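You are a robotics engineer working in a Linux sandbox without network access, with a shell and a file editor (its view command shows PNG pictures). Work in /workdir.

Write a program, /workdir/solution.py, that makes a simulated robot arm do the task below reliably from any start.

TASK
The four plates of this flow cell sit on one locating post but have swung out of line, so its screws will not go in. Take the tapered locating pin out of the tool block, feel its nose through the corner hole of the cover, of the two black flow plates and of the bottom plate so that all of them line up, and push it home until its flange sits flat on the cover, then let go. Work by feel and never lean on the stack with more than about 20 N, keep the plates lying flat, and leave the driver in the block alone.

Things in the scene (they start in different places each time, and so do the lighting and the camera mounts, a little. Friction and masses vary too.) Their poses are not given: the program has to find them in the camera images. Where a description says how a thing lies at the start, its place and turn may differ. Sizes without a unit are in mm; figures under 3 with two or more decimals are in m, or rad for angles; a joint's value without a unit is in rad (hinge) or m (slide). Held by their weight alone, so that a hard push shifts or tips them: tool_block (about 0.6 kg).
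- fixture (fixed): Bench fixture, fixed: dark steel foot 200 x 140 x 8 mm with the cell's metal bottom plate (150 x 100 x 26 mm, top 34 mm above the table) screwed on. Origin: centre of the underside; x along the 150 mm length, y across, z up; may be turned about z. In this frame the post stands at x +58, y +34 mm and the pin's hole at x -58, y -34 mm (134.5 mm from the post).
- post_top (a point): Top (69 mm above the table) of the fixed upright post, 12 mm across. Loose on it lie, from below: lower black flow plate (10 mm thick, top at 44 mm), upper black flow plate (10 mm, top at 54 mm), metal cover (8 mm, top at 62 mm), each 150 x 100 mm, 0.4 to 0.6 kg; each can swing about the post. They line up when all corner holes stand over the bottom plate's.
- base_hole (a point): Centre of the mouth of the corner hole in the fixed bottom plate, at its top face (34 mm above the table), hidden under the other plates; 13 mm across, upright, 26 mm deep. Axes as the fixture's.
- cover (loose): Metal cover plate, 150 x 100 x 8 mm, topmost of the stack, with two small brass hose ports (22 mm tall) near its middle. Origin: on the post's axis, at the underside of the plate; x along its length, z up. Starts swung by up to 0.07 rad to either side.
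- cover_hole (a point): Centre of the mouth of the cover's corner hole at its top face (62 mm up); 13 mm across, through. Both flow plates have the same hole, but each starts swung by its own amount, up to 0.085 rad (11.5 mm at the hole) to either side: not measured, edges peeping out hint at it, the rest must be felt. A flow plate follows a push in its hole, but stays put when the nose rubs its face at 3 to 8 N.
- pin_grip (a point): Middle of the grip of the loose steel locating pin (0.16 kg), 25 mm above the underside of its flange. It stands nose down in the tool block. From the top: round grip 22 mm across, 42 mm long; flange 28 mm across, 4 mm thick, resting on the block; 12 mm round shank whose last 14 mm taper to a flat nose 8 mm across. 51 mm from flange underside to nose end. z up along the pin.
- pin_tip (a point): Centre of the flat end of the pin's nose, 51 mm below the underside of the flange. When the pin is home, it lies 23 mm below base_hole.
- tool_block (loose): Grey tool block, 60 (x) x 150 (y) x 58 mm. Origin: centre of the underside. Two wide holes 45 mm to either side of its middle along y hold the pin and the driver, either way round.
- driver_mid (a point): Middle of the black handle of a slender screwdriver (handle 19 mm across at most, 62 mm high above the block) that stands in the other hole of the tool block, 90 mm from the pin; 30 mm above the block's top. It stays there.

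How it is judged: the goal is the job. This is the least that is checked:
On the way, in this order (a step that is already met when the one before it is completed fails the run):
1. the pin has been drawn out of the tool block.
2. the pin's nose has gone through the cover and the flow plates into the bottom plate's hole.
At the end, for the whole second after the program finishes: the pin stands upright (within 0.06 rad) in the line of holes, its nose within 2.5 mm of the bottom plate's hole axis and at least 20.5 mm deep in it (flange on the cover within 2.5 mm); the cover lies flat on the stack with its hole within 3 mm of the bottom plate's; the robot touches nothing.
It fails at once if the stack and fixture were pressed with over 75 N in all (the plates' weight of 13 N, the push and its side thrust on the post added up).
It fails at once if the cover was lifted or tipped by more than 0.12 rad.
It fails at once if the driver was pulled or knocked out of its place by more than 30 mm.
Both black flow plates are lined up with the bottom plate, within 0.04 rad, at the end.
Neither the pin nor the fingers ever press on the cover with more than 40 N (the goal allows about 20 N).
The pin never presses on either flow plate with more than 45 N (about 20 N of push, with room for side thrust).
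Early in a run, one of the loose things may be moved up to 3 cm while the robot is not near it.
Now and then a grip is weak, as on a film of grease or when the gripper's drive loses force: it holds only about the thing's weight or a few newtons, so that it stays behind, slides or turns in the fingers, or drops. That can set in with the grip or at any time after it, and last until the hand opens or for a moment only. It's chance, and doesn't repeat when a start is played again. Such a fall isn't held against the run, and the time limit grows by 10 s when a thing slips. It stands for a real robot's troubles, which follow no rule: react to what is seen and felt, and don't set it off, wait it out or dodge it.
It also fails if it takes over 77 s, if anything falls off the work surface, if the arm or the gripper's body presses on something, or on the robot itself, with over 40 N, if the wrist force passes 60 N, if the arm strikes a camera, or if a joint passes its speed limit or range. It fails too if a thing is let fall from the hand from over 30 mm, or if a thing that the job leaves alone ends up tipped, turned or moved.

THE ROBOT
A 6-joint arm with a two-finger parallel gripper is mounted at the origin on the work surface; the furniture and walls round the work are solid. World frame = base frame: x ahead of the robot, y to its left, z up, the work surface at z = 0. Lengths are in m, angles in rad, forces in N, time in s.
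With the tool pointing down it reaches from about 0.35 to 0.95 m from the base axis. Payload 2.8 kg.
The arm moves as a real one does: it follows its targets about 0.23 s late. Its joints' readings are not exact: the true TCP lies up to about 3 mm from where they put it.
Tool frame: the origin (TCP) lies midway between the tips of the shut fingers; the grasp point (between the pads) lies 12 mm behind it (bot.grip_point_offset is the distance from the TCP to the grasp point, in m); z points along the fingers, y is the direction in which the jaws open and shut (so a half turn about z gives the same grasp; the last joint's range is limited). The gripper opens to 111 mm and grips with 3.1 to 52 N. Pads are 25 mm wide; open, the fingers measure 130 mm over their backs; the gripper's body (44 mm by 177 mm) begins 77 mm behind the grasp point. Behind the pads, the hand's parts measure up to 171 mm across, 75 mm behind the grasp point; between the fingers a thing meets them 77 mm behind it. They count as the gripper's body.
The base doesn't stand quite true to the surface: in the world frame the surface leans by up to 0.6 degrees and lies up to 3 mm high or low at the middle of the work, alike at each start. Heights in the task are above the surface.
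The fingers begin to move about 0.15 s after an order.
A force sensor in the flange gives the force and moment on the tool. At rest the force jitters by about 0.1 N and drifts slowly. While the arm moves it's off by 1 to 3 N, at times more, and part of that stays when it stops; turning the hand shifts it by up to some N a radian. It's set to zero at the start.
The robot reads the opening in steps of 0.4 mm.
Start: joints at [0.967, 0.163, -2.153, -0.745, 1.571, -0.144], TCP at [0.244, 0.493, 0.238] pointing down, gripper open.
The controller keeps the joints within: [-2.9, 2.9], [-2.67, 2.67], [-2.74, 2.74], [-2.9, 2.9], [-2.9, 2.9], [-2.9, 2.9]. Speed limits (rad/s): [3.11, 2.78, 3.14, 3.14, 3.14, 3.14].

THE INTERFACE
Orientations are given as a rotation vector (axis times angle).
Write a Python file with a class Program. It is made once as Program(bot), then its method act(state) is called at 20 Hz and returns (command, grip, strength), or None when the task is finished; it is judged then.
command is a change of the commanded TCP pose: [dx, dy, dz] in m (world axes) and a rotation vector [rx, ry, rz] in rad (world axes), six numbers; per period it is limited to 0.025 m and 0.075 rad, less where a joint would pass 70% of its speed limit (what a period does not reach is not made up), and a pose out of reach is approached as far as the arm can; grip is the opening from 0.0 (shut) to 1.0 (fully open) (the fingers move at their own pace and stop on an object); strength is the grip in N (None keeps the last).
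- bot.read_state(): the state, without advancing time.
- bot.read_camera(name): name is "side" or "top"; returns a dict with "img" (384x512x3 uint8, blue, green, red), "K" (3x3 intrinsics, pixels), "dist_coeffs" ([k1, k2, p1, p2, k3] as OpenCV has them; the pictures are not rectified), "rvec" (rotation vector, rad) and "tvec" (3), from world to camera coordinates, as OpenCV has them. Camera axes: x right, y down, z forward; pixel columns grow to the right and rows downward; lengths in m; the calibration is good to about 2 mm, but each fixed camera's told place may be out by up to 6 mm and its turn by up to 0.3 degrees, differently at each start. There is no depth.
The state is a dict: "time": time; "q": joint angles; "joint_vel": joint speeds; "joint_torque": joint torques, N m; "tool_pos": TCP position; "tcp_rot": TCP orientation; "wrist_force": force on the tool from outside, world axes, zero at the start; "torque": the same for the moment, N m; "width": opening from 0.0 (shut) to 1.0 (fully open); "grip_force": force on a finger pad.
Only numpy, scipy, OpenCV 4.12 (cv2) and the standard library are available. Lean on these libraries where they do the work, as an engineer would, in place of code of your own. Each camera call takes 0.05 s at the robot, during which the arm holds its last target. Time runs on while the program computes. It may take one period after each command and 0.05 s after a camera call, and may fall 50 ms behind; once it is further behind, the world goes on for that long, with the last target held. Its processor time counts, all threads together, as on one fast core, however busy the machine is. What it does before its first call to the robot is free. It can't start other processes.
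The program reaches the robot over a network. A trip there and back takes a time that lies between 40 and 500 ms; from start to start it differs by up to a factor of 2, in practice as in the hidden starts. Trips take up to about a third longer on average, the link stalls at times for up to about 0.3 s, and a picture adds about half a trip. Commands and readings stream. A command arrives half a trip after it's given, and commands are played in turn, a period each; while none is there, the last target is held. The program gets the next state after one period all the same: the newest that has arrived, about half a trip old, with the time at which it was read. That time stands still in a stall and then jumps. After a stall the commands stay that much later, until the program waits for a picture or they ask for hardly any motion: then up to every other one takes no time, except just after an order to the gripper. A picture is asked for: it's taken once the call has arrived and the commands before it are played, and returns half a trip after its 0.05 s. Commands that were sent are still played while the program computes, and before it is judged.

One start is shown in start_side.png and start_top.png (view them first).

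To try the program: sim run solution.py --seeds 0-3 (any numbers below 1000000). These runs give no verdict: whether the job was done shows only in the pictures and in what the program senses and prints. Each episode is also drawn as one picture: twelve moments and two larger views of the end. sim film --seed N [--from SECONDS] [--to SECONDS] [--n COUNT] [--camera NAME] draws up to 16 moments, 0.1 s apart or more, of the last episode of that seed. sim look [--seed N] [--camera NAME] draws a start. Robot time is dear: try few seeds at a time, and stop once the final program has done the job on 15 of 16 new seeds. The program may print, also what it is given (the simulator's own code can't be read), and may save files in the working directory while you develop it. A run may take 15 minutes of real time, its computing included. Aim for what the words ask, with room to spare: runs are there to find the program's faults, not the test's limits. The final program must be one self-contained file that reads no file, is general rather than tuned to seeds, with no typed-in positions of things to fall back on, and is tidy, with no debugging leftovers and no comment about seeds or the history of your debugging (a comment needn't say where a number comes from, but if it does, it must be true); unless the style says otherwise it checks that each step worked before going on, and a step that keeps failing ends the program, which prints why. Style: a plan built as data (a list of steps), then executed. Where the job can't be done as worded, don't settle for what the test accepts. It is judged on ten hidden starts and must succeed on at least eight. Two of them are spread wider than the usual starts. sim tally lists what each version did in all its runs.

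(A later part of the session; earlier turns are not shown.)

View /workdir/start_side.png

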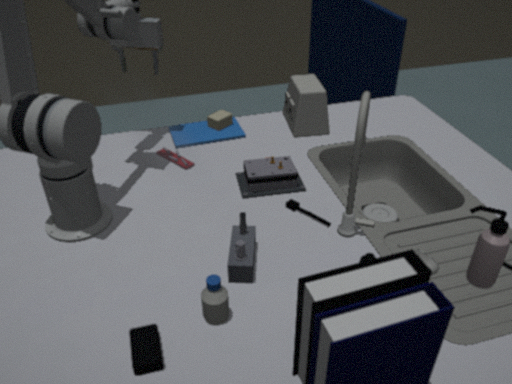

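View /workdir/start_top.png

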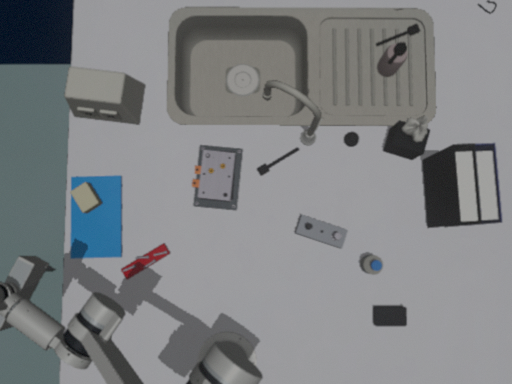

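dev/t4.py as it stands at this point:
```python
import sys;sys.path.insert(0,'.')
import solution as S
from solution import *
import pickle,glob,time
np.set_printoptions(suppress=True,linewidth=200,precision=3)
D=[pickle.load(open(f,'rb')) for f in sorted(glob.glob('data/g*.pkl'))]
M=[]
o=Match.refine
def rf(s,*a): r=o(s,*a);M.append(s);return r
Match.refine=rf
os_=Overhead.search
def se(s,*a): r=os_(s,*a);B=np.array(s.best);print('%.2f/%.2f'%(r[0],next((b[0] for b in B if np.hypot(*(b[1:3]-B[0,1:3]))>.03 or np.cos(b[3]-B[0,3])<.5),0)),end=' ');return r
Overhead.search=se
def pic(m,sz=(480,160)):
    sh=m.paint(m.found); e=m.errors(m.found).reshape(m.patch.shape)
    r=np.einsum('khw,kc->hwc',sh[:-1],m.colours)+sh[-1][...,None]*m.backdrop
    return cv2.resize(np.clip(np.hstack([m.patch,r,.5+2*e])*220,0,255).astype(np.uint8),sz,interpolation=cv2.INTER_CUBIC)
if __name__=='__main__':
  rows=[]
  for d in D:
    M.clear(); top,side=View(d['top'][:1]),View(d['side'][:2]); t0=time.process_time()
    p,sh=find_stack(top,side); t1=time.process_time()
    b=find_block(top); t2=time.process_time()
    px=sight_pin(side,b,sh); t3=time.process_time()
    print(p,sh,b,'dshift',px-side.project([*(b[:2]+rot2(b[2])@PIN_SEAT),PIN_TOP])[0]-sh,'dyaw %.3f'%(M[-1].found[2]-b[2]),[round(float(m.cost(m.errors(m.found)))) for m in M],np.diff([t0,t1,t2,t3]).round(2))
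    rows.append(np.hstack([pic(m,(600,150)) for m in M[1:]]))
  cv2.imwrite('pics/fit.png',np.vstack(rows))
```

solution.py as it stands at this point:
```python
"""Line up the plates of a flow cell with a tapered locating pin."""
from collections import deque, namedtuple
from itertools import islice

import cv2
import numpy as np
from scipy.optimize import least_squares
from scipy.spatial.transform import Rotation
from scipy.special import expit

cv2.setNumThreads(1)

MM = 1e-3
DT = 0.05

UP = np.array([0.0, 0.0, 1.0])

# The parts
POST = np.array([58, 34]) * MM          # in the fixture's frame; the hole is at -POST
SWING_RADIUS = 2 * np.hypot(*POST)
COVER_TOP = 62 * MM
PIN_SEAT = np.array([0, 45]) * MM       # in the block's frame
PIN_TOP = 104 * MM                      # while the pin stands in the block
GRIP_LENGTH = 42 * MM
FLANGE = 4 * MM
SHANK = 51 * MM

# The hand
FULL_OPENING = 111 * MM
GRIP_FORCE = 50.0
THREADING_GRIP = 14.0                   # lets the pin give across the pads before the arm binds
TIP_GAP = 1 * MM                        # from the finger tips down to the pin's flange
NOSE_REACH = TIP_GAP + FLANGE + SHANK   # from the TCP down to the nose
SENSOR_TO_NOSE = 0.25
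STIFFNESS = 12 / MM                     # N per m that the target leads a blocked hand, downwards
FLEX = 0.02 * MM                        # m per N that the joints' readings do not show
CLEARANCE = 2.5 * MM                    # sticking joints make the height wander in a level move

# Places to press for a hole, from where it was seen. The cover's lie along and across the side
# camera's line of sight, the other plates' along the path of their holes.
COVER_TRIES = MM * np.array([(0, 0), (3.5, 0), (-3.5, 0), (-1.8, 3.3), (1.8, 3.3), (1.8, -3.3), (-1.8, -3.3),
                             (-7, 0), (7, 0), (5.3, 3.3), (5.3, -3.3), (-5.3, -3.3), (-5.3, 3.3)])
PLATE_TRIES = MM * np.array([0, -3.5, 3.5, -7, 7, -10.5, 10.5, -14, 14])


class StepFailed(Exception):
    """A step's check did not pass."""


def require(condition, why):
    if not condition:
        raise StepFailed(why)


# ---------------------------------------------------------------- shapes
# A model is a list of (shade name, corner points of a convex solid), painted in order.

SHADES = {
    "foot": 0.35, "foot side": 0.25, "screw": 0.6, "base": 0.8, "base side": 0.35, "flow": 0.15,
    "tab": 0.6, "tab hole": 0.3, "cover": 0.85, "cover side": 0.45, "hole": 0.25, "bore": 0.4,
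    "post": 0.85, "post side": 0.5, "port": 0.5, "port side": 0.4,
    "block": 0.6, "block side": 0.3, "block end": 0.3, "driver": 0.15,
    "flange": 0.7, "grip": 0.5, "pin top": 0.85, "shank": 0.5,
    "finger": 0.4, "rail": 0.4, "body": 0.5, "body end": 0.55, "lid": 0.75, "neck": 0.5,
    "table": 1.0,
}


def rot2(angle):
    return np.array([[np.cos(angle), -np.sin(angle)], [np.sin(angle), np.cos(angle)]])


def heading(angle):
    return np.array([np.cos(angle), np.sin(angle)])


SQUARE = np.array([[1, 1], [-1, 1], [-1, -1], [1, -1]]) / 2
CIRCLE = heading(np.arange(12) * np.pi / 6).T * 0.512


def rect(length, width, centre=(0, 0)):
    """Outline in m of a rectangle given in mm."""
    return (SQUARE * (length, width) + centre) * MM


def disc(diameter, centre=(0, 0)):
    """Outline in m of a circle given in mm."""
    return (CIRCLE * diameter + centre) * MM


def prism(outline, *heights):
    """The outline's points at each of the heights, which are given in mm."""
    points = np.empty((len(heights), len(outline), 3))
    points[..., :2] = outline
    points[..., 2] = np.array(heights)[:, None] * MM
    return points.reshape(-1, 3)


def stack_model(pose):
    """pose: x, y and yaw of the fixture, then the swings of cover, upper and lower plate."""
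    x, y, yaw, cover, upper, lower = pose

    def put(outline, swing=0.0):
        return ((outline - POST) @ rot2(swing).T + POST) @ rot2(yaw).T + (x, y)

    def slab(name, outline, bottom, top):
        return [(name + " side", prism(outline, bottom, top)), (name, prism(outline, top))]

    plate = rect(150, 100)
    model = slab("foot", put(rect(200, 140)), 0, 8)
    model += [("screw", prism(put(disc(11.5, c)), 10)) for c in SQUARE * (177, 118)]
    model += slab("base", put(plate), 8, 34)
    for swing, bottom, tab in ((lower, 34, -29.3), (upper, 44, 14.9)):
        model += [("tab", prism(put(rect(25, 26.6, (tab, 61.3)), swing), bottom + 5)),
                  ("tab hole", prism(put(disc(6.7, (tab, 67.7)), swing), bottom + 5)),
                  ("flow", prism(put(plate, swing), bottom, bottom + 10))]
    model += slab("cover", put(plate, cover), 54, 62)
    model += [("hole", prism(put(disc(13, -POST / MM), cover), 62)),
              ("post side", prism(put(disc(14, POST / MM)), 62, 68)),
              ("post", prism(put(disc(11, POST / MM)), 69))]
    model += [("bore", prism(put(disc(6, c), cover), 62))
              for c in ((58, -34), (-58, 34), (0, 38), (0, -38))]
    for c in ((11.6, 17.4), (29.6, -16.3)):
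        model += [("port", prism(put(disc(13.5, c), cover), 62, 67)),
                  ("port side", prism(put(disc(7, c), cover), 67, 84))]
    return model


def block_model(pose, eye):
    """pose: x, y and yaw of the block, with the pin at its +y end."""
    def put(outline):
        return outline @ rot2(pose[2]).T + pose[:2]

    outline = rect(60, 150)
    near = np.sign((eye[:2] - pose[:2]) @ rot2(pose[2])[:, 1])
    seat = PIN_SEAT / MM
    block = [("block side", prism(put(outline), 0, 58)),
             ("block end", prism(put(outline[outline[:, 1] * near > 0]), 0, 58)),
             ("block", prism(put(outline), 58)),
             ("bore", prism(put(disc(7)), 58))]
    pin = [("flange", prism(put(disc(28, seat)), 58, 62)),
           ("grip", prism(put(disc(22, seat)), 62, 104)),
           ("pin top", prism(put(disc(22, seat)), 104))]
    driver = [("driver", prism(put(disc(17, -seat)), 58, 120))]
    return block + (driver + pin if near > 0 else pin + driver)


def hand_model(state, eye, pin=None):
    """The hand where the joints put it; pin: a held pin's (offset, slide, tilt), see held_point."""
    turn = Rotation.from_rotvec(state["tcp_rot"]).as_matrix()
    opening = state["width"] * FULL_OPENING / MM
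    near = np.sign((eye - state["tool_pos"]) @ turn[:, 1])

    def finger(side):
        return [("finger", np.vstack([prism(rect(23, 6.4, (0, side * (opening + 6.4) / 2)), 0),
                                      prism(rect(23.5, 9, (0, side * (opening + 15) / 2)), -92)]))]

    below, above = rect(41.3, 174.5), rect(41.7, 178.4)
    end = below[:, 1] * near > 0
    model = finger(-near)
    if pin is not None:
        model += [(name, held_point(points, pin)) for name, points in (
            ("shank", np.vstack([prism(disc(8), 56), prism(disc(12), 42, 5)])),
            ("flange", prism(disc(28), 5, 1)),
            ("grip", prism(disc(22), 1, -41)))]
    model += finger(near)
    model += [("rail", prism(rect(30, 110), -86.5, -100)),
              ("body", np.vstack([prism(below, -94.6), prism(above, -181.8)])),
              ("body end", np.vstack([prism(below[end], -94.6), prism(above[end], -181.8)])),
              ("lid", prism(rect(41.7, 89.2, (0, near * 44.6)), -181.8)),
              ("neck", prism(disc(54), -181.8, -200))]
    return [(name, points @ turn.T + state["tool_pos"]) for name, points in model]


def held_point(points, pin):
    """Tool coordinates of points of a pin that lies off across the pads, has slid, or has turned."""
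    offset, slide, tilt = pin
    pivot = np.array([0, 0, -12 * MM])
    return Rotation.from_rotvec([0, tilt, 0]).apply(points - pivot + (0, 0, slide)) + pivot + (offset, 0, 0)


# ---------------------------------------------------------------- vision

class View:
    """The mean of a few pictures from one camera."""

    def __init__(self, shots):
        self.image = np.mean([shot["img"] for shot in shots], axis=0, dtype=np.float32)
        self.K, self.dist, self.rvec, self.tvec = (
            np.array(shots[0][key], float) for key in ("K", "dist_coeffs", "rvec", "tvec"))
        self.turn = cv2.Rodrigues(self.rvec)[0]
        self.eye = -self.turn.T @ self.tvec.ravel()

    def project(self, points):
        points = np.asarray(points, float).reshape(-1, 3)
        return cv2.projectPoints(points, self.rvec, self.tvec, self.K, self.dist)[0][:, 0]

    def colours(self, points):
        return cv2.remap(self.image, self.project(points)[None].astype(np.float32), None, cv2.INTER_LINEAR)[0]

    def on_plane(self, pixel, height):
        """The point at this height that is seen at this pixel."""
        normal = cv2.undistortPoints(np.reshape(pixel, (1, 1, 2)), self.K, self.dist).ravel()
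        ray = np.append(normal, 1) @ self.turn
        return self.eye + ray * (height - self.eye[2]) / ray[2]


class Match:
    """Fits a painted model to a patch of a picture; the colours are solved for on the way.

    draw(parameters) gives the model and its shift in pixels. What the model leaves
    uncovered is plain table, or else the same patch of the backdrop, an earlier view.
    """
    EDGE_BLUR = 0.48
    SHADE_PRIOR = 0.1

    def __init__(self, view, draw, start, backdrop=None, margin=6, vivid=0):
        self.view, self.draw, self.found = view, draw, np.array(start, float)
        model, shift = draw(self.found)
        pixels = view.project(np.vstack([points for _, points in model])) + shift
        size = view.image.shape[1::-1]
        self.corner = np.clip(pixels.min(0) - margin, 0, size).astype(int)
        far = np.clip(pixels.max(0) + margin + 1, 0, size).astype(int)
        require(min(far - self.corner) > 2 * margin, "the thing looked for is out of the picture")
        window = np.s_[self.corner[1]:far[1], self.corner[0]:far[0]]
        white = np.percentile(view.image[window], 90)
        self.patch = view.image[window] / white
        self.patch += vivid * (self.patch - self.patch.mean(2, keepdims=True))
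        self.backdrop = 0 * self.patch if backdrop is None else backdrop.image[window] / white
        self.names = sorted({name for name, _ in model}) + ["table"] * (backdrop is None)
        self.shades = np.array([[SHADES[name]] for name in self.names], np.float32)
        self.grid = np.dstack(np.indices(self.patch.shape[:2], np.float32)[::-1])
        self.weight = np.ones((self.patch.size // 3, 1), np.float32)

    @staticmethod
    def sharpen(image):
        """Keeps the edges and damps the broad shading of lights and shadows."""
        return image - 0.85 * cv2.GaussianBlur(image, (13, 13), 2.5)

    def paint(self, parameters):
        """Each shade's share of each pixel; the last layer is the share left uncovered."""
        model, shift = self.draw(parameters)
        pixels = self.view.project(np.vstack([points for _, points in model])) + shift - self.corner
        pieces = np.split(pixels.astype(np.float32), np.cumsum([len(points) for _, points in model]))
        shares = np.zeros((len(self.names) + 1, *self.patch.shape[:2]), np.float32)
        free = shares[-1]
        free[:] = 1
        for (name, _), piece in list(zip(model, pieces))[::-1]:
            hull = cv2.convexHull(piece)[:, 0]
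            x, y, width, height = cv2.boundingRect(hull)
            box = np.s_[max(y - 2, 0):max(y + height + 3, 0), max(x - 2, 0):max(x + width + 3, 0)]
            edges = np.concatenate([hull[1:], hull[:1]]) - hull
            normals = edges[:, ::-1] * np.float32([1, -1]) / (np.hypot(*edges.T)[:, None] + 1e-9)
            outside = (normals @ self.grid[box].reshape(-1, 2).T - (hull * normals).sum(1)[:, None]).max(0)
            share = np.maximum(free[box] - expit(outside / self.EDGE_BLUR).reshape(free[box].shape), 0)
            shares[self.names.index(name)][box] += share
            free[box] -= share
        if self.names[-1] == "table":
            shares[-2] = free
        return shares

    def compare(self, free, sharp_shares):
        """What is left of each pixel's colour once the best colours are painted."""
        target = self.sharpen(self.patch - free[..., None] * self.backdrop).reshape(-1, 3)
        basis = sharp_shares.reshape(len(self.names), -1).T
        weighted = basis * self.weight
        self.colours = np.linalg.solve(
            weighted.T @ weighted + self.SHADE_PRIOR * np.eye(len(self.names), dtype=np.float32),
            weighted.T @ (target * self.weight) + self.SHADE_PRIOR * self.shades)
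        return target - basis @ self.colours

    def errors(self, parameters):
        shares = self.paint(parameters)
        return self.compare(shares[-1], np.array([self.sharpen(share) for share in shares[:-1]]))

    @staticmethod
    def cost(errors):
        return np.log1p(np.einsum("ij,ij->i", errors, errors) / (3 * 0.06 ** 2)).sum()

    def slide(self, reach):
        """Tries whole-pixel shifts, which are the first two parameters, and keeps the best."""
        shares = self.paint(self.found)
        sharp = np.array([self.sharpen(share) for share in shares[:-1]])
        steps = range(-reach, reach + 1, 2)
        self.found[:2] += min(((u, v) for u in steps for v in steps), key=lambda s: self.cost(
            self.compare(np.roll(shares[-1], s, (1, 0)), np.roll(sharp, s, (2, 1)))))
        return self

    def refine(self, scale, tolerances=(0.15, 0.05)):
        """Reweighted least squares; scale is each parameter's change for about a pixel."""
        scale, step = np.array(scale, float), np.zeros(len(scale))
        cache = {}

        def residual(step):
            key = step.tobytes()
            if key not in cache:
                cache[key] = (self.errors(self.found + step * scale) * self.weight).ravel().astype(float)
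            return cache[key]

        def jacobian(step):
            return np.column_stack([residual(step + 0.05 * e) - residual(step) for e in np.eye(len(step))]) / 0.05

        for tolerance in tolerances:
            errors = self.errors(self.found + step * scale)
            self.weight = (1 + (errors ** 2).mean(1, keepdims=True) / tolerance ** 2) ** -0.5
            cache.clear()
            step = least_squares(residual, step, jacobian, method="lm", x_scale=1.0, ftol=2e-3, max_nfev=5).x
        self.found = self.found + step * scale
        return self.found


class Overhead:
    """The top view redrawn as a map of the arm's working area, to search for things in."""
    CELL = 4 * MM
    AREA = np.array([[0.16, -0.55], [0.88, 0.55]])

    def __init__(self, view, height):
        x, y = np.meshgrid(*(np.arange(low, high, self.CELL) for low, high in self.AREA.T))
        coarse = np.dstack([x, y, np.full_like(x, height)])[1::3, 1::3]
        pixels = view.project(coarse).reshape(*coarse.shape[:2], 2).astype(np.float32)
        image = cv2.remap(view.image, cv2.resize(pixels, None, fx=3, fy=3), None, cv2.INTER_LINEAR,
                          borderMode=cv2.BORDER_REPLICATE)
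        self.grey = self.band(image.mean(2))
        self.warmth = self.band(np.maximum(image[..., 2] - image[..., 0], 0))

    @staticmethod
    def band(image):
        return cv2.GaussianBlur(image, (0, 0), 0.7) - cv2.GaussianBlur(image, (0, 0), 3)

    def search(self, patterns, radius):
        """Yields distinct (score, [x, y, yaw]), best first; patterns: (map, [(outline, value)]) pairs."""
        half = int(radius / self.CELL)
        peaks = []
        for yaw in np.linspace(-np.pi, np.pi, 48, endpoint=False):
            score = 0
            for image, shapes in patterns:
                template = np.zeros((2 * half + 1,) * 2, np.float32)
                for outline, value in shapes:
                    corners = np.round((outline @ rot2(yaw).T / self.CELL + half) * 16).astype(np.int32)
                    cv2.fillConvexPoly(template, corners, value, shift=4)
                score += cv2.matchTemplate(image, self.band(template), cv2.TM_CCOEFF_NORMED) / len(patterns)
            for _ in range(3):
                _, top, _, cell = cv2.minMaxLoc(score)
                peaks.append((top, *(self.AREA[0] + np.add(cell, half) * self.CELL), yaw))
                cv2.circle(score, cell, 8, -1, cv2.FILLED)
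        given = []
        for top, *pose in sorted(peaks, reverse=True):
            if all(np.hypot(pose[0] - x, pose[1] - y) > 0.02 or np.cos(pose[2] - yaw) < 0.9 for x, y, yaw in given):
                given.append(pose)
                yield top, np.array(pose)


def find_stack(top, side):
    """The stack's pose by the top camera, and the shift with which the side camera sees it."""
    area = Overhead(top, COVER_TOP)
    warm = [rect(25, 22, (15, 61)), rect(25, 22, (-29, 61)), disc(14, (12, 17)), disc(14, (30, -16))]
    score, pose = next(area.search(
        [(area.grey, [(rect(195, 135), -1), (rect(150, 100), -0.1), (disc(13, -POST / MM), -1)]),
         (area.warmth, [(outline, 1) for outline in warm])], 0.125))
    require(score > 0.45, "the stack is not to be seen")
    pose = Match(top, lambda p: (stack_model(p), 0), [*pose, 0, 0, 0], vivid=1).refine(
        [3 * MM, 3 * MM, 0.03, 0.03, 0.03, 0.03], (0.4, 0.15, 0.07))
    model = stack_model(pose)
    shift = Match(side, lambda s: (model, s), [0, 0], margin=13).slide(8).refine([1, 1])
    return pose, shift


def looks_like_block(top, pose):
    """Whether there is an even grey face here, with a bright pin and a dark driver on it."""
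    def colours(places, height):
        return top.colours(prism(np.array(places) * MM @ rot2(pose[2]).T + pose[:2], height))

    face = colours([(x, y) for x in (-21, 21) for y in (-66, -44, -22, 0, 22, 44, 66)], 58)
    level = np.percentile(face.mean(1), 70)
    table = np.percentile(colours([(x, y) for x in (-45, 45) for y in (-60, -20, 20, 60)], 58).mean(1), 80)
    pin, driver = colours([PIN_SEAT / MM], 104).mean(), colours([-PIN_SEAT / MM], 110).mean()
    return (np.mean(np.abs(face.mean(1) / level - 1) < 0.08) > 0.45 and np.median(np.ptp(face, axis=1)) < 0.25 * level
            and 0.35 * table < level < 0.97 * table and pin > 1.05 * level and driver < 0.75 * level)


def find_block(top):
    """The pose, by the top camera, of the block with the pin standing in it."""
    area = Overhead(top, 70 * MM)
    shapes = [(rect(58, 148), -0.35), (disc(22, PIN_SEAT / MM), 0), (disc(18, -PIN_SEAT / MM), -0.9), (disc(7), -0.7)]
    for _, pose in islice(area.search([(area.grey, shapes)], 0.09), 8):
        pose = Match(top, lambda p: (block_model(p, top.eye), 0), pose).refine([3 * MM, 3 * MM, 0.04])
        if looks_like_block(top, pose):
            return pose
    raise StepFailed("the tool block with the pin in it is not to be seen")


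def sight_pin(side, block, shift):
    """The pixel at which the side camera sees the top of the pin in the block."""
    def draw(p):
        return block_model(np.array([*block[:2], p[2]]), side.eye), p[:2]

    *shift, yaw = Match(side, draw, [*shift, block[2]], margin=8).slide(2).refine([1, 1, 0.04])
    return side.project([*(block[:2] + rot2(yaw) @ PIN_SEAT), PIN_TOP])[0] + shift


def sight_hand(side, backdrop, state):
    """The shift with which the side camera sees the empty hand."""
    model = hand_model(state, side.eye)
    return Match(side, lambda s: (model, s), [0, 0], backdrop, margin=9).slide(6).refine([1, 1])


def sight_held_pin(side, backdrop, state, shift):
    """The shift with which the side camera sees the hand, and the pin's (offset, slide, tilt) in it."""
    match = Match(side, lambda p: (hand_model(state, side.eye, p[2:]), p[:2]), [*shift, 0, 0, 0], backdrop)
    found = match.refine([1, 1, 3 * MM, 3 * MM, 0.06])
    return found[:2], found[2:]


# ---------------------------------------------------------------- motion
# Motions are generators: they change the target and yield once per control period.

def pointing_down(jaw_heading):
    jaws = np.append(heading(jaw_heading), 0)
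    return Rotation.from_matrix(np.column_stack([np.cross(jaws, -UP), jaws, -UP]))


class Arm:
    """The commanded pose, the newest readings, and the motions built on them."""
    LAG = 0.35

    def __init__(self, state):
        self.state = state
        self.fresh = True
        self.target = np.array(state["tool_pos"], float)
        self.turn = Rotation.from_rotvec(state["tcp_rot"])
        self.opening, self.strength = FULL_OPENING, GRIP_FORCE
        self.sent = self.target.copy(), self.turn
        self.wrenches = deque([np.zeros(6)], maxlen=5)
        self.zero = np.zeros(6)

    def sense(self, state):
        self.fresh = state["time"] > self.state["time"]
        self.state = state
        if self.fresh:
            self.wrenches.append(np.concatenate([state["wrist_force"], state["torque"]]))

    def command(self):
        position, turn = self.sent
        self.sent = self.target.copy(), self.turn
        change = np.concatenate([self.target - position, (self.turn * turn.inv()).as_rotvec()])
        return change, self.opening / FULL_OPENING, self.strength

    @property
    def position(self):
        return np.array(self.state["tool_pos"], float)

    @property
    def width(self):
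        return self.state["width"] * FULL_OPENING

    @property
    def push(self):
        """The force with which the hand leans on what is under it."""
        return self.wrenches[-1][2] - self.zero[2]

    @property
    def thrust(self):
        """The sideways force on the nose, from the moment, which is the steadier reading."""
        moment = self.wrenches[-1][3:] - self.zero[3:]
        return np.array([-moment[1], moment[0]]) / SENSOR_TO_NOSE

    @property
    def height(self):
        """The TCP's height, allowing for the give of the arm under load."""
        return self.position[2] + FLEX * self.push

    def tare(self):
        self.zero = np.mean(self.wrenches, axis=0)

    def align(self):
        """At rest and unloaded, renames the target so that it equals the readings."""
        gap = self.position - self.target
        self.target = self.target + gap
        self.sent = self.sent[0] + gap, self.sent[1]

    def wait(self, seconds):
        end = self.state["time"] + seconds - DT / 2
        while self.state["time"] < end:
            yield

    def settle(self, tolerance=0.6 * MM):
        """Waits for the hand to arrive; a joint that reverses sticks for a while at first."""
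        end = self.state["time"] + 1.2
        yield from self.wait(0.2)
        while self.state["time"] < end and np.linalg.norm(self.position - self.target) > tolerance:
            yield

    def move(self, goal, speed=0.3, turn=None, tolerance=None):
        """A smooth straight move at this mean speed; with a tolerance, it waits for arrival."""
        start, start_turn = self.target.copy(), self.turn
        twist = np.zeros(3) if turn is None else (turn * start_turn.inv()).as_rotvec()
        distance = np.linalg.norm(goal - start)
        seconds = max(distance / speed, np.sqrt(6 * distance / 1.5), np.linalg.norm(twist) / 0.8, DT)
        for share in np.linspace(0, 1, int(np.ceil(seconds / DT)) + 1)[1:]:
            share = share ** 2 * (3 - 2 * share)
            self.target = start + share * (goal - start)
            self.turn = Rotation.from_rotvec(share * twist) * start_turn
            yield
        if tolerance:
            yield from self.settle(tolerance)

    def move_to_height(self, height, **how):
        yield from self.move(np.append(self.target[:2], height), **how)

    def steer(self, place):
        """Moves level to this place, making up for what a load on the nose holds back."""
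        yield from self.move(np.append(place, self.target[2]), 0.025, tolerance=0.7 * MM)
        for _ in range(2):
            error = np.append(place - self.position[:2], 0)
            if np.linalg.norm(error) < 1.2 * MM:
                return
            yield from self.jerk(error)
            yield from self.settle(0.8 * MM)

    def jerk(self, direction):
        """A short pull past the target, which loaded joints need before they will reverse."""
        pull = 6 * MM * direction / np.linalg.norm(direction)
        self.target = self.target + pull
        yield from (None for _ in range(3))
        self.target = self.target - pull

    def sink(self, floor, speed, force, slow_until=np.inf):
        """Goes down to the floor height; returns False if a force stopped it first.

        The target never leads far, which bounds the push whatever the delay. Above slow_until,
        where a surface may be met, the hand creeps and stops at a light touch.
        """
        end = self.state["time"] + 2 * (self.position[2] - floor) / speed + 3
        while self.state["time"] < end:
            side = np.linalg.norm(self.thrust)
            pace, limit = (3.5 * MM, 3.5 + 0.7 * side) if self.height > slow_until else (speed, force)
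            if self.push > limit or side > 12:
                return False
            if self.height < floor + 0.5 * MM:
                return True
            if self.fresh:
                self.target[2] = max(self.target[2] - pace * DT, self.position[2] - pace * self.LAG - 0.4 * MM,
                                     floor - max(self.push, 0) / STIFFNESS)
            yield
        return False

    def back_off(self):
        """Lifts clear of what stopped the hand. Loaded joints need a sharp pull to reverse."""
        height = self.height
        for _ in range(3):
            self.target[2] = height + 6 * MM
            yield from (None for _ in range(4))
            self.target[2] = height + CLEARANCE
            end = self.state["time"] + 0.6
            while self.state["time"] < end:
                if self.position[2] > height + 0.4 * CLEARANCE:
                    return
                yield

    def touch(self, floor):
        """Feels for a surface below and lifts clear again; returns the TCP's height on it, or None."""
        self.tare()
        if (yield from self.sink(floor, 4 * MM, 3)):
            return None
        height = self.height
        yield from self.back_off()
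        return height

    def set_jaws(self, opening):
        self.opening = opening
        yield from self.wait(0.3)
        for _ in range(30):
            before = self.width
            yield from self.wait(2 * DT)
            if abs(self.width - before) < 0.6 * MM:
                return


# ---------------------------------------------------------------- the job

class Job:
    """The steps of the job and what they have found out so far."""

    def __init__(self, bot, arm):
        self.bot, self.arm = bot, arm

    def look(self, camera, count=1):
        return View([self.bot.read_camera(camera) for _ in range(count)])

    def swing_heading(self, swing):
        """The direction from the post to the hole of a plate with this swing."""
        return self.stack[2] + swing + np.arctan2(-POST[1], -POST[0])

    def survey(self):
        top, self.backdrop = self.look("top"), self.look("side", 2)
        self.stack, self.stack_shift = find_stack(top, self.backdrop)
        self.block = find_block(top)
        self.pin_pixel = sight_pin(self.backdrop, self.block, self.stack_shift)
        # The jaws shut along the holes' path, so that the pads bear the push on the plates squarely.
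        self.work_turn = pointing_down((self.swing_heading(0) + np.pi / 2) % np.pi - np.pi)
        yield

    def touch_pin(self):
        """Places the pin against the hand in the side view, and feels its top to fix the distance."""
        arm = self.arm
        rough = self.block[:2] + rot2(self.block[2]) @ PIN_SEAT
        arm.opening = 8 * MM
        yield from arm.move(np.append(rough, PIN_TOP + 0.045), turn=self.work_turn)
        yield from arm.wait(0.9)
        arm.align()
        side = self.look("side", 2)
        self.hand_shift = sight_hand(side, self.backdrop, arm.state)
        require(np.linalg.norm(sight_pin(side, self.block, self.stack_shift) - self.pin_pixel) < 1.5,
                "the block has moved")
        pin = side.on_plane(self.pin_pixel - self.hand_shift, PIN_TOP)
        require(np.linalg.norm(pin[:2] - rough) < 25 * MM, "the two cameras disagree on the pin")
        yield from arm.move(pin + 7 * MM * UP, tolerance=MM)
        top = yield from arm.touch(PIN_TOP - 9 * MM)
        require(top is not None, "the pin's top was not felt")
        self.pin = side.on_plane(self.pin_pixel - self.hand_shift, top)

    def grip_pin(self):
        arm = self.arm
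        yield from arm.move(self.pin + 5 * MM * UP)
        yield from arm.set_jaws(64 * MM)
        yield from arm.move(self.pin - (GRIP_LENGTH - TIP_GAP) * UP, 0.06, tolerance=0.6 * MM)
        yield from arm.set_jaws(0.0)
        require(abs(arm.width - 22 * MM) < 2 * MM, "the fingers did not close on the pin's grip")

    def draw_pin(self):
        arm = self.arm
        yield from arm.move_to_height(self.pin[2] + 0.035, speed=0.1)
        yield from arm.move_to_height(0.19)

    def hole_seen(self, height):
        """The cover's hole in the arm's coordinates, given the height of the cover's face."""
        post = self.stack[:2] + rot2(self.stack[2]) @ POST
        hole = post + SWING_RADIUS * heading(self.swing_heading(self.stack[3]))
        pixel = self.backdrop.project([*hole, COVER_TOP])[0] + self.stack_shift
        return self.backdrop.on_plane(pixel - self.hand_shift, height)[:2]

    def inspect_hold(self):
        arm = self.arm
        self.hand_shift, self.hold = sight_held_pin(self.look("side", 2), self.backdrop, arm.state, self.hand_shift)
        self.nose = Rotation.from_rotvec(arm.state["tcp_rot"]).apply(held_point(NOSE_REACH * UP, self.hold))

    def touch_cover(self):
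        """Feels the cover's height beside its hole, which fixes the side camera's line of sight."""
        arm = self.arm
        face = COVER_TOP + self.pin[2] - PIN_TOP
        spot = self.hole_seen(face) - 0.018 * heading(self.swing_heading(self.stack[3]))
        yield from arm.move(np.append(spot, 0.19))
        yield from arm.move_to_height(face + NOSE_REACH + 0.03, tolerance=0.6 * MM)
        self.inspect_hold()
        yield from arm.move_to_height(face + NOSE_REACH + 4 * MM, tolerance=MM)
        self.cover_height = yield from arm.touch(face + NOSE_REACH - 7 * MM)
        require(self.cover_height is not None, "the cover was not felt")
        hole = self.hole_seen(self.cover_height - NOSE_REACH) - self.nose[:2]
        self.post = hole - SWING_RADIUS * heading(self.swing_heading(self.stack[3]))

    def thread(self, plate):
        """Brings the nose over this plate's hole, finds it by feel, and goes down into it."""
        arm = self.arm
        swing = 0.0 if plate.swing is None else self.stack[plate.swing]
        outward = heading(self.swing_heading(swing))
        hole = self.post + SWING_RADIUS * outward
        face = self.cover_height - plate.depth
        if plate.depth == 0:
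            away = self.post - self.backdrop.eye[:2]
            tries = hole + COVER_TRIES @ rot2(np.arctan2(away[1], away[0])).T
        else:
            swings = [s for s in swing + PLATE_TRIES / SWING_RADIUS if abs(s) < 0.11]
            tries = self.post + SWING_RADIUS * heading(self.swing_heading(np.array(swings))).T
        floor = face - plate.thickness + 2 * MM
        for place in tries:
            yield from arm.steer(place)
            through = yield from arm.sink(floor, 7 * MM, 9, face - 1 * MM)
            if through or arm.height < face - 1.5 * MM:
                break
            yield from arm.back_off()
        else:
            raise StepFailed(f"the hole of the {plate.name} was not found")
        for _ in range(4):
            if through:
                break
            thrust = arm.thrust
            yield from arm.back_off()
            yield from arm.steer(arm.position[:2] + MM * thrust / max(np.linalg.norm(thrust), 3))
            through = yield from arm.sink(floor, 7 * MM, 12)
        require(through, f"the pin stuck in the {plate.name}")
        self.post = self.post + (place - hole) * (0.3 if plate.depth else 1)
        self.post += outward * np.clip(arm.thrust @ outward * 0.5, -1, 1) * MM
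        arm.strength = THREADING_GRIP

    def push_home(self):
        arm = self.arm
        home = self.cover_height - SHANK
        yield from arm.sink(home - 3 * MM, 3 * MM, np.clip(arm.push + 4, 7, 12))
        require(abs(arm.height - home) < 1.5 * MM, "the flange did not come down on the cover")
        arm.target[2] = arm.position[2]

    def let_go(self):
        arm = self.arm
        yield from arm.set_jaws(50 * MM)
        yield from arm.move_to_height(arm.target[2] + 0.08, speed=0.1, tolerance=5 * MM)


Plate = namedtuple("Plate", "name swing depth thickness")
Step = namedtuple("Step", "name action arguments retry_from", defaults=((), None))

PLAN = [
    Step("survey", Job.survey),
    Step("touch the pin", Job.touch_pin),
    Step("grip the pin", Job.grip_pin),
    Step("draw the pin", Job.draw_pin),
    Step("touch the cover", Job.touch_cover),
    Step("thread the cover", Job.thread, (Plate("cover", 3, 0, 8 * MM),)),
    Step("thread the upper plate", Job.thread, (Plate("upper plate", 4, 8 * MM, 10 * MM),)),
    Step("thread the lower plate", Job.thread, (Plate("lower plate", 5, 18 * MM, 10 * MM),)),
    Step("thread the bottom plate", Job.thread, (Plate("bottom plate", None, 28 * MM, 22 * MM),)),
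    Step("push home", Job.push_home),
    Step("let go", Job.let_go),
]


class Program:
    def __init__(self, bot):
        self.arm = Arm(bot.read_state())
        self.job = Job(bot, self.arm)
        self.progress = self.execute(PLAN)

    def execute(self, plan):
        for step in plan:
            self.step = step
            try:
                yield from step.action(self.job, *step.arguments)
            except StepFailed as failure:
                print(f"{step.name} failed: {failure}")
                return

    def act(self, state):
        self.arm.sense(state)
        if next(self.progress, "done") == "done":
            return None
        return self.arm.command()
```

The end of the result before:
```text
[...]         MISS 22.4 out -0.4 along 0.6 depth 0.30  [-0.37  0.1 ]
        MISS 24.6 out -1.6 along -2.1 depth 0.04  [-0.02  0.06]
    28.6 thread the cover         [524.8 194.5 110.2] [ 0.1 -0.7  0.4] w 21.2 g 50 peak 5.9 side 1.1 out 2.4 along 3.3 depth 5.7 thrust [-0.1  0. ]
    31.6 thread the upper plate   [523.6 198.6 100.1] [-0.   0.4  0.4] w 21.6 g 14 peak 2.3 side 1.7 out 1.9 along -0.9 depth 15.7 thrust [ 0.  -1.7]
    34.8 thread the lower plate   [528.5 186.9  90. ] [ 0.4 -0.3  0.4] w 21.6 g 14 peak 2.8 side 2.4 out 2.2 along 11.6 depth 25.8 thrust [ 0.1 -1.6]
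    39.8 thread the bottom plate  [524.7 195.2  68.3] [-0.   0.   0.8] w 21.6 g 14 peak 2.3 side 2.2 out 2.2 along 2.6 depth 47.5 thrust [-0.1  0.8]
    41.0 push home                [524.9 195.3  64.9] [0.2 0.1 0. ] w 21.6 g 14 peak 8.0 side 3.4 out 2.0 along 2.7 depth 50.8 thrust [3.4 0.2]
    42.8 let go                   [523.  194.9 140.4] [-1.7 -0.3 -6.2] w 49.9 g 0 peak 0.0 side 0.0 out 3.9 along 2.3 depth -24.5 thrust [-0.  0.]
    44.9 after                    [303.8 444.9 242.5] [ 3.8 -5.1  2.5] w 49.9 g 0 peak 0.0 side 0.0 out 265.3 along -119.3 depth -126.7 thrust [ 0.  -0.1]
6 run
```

```bash
cd /workdir; cat > dev/t7.py <<'E'
import sys;sys.path.insert(0,'.')
import solution as S
from solution import *
import pickle,glob
np.set_printoptions(suppress=True,linewidth=200,precision=2)
ids='3d2e7e8d e0ed8fc1 abeb5300 1ede7428 ed9db18d 1e7df36a bba6bb92'.split()+sys.argv[1:]
def pic(m,f=5):
    sh=m.paint(m.found); e=m.errors(m.found).reshape(m.patch.shape)
    r=np.einsum('khw,kc->hwc',sh[:-1],m.colours)+sh[-1][...,None]*m.backdrop
    return cv2.resize(np.clip(np.hstack([m.patch,r,.5+2*e])*220,0,255).astype(np.uint8),(960,300),interpolation=cv2.INTER_CUBIC)
rows=[]
for i in ids:
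    log,pics,ev,job=pickle.load(open(f'data/r_{i}.pkl','rb'))
    sel=lambda c,k:[p for p in pics if p[0]==c and p[1] in k]
    top=View([sel('top',['','survey'])[0][3]]); side=View([p[3] for p in sel('side',['','survey'])[:2]])
    pose,sh=find_stack(top,side)
    home=[l for l in log if l[0]=='push home'][-1][2]['tool_pos']
    hp=sel('side',['touch the cover'])[:2]; hv=View([p[3] for p in hp]); st=hp[0][2]
    mh=Match(hv, lambda p: (hand_model(st, hv.eye, p[2:]), p[:2]), [*job['hand_shift'], 0, 0, 0], side); f=mh.refine([1, 1, 3 * MM, 3 * MM, 0.06])
    nose=Rotation.from_rotvec(st['tcp_rot']).apply(held_point(NOSE_REACH*UP,f[2:]))
    true=side.project([*(home[:2]+nose[:2]),job['cover_height']-NOSE_REACH])[0]+f[:2]
    hole=side.project([*(pose[:2]-rot2(pose[2])@POST),COVER_TOP])[0]
    model=stack_model(pose); out=[true-hole-sh]
    ms=Match(side,lambda s:(model,s),sh,margin=5); ms.refine([1,1])
    k=[n for n,_ in model].index('cover side')
    for tol in((.15,.05),(.3,)):
        out.append(true-hole-Match(side,lambda s:(model,s),sh,margin=5).refine([1,1],tol))
    # cover only
    m=Match(side,lambda s:(model,s),sh,margin=5)
    mask=np.zeros(m.patch.shape[:2],np.uint8); cv2.fillConvexPoly(mask,np.round(side.project(model[k+1][1])+sh-m.corner).astype(np.int32),1)
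    for dil in(2,-1):
        mk=(cv2.dilate(mask,None,iterations=dil) if dil>0 else cv2.erode(mask,None)).reshape(-1,1)
        m=Match(side,lambda s:(model,s),sh,margin=5); oc=m.compare
        def cmp(a,b,m=m,oc=oc,mk=mk):
            m.weight=m.weight*mk; return oc(a,b)
        m.compare=cmp; out.append(true-hole-m.refine([1,1]))
    a=sel('top',['after']); aft=find_stack(View([a[0][3]]),side)[0] if a else pose*0
    print(i,*out,'after',aft[3:]*134.5,(aft[2]-pose[2]).round(4), f[2:]*[1e3,1e3,100])
    rows.append(np.hstack([pic(ms),pic(mh)]))
cv2.imwrite('pics/fit.png',np.vstack(rows[:7]))
E
OMP_NUM_THREADS=1 python3 dev/t7.py
```

View /workdir/pics/fit.png

```text
3d2e7e8d [ 0.14 -0.26] [0.2  0.04] [0.26 0.07] [ 0.12 -0.17] [ 0.16 -0.19] after [-0.  0. -0.] -0.2648 [-1.33 -1.34  1.44]
e0ed8fc1 [-0.02 -0.07] [-0.06 -0.02] [-0.04 -0.12] [-0.14 -0.02] [-0.27 -0.09] after [-0.36  3.59  1.49] -0.0016 [-0.51 -1.77 -1.85]
abeb5300 [ 0.11 -0.23] [ 0.17 -0.08] [ 0.18 -0.16] [ 0.18 -0.12] [ 0.17 -0.15] after [-0.01  4.39  1.83] -0.0012 [-2.36 -2.19 -0.4 ]
1ede7428 [0.01 0.58] [-0.01  0.76] [0.   0.72] [-0.17  0.29] [-0.19  0.29] after [-1.35  1.92  0.91] 0.0013 [ 0.78 -1.82 -1.7 ]
ed9db18d [-0.02 -0.04] [-0.05  0.28] [-0.04  0.23] [-0.19 -0.35] [-0.35 -0.31] after [-0.99  3.33  0.83] -0.0 [-0.18 -1.66 -0.05]
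1e7df36a [-0.08 -0.35] [ 0.01 -0.11] [ 0.   -0.32] [0.01 0.12] [0.   0.07] after [0.82 3.48 1.98] 0.0005 [ 0.38 -1.96 -2.46]
bba6bb92 [-0.04  0.53] [0.01 0.48] [0.02 0.45] [-0.06  0.01] [-0.09  0.02] after [-0.34  2.26  2.09] -0.0009 [ 0.63 -1.13 -2.45]
```

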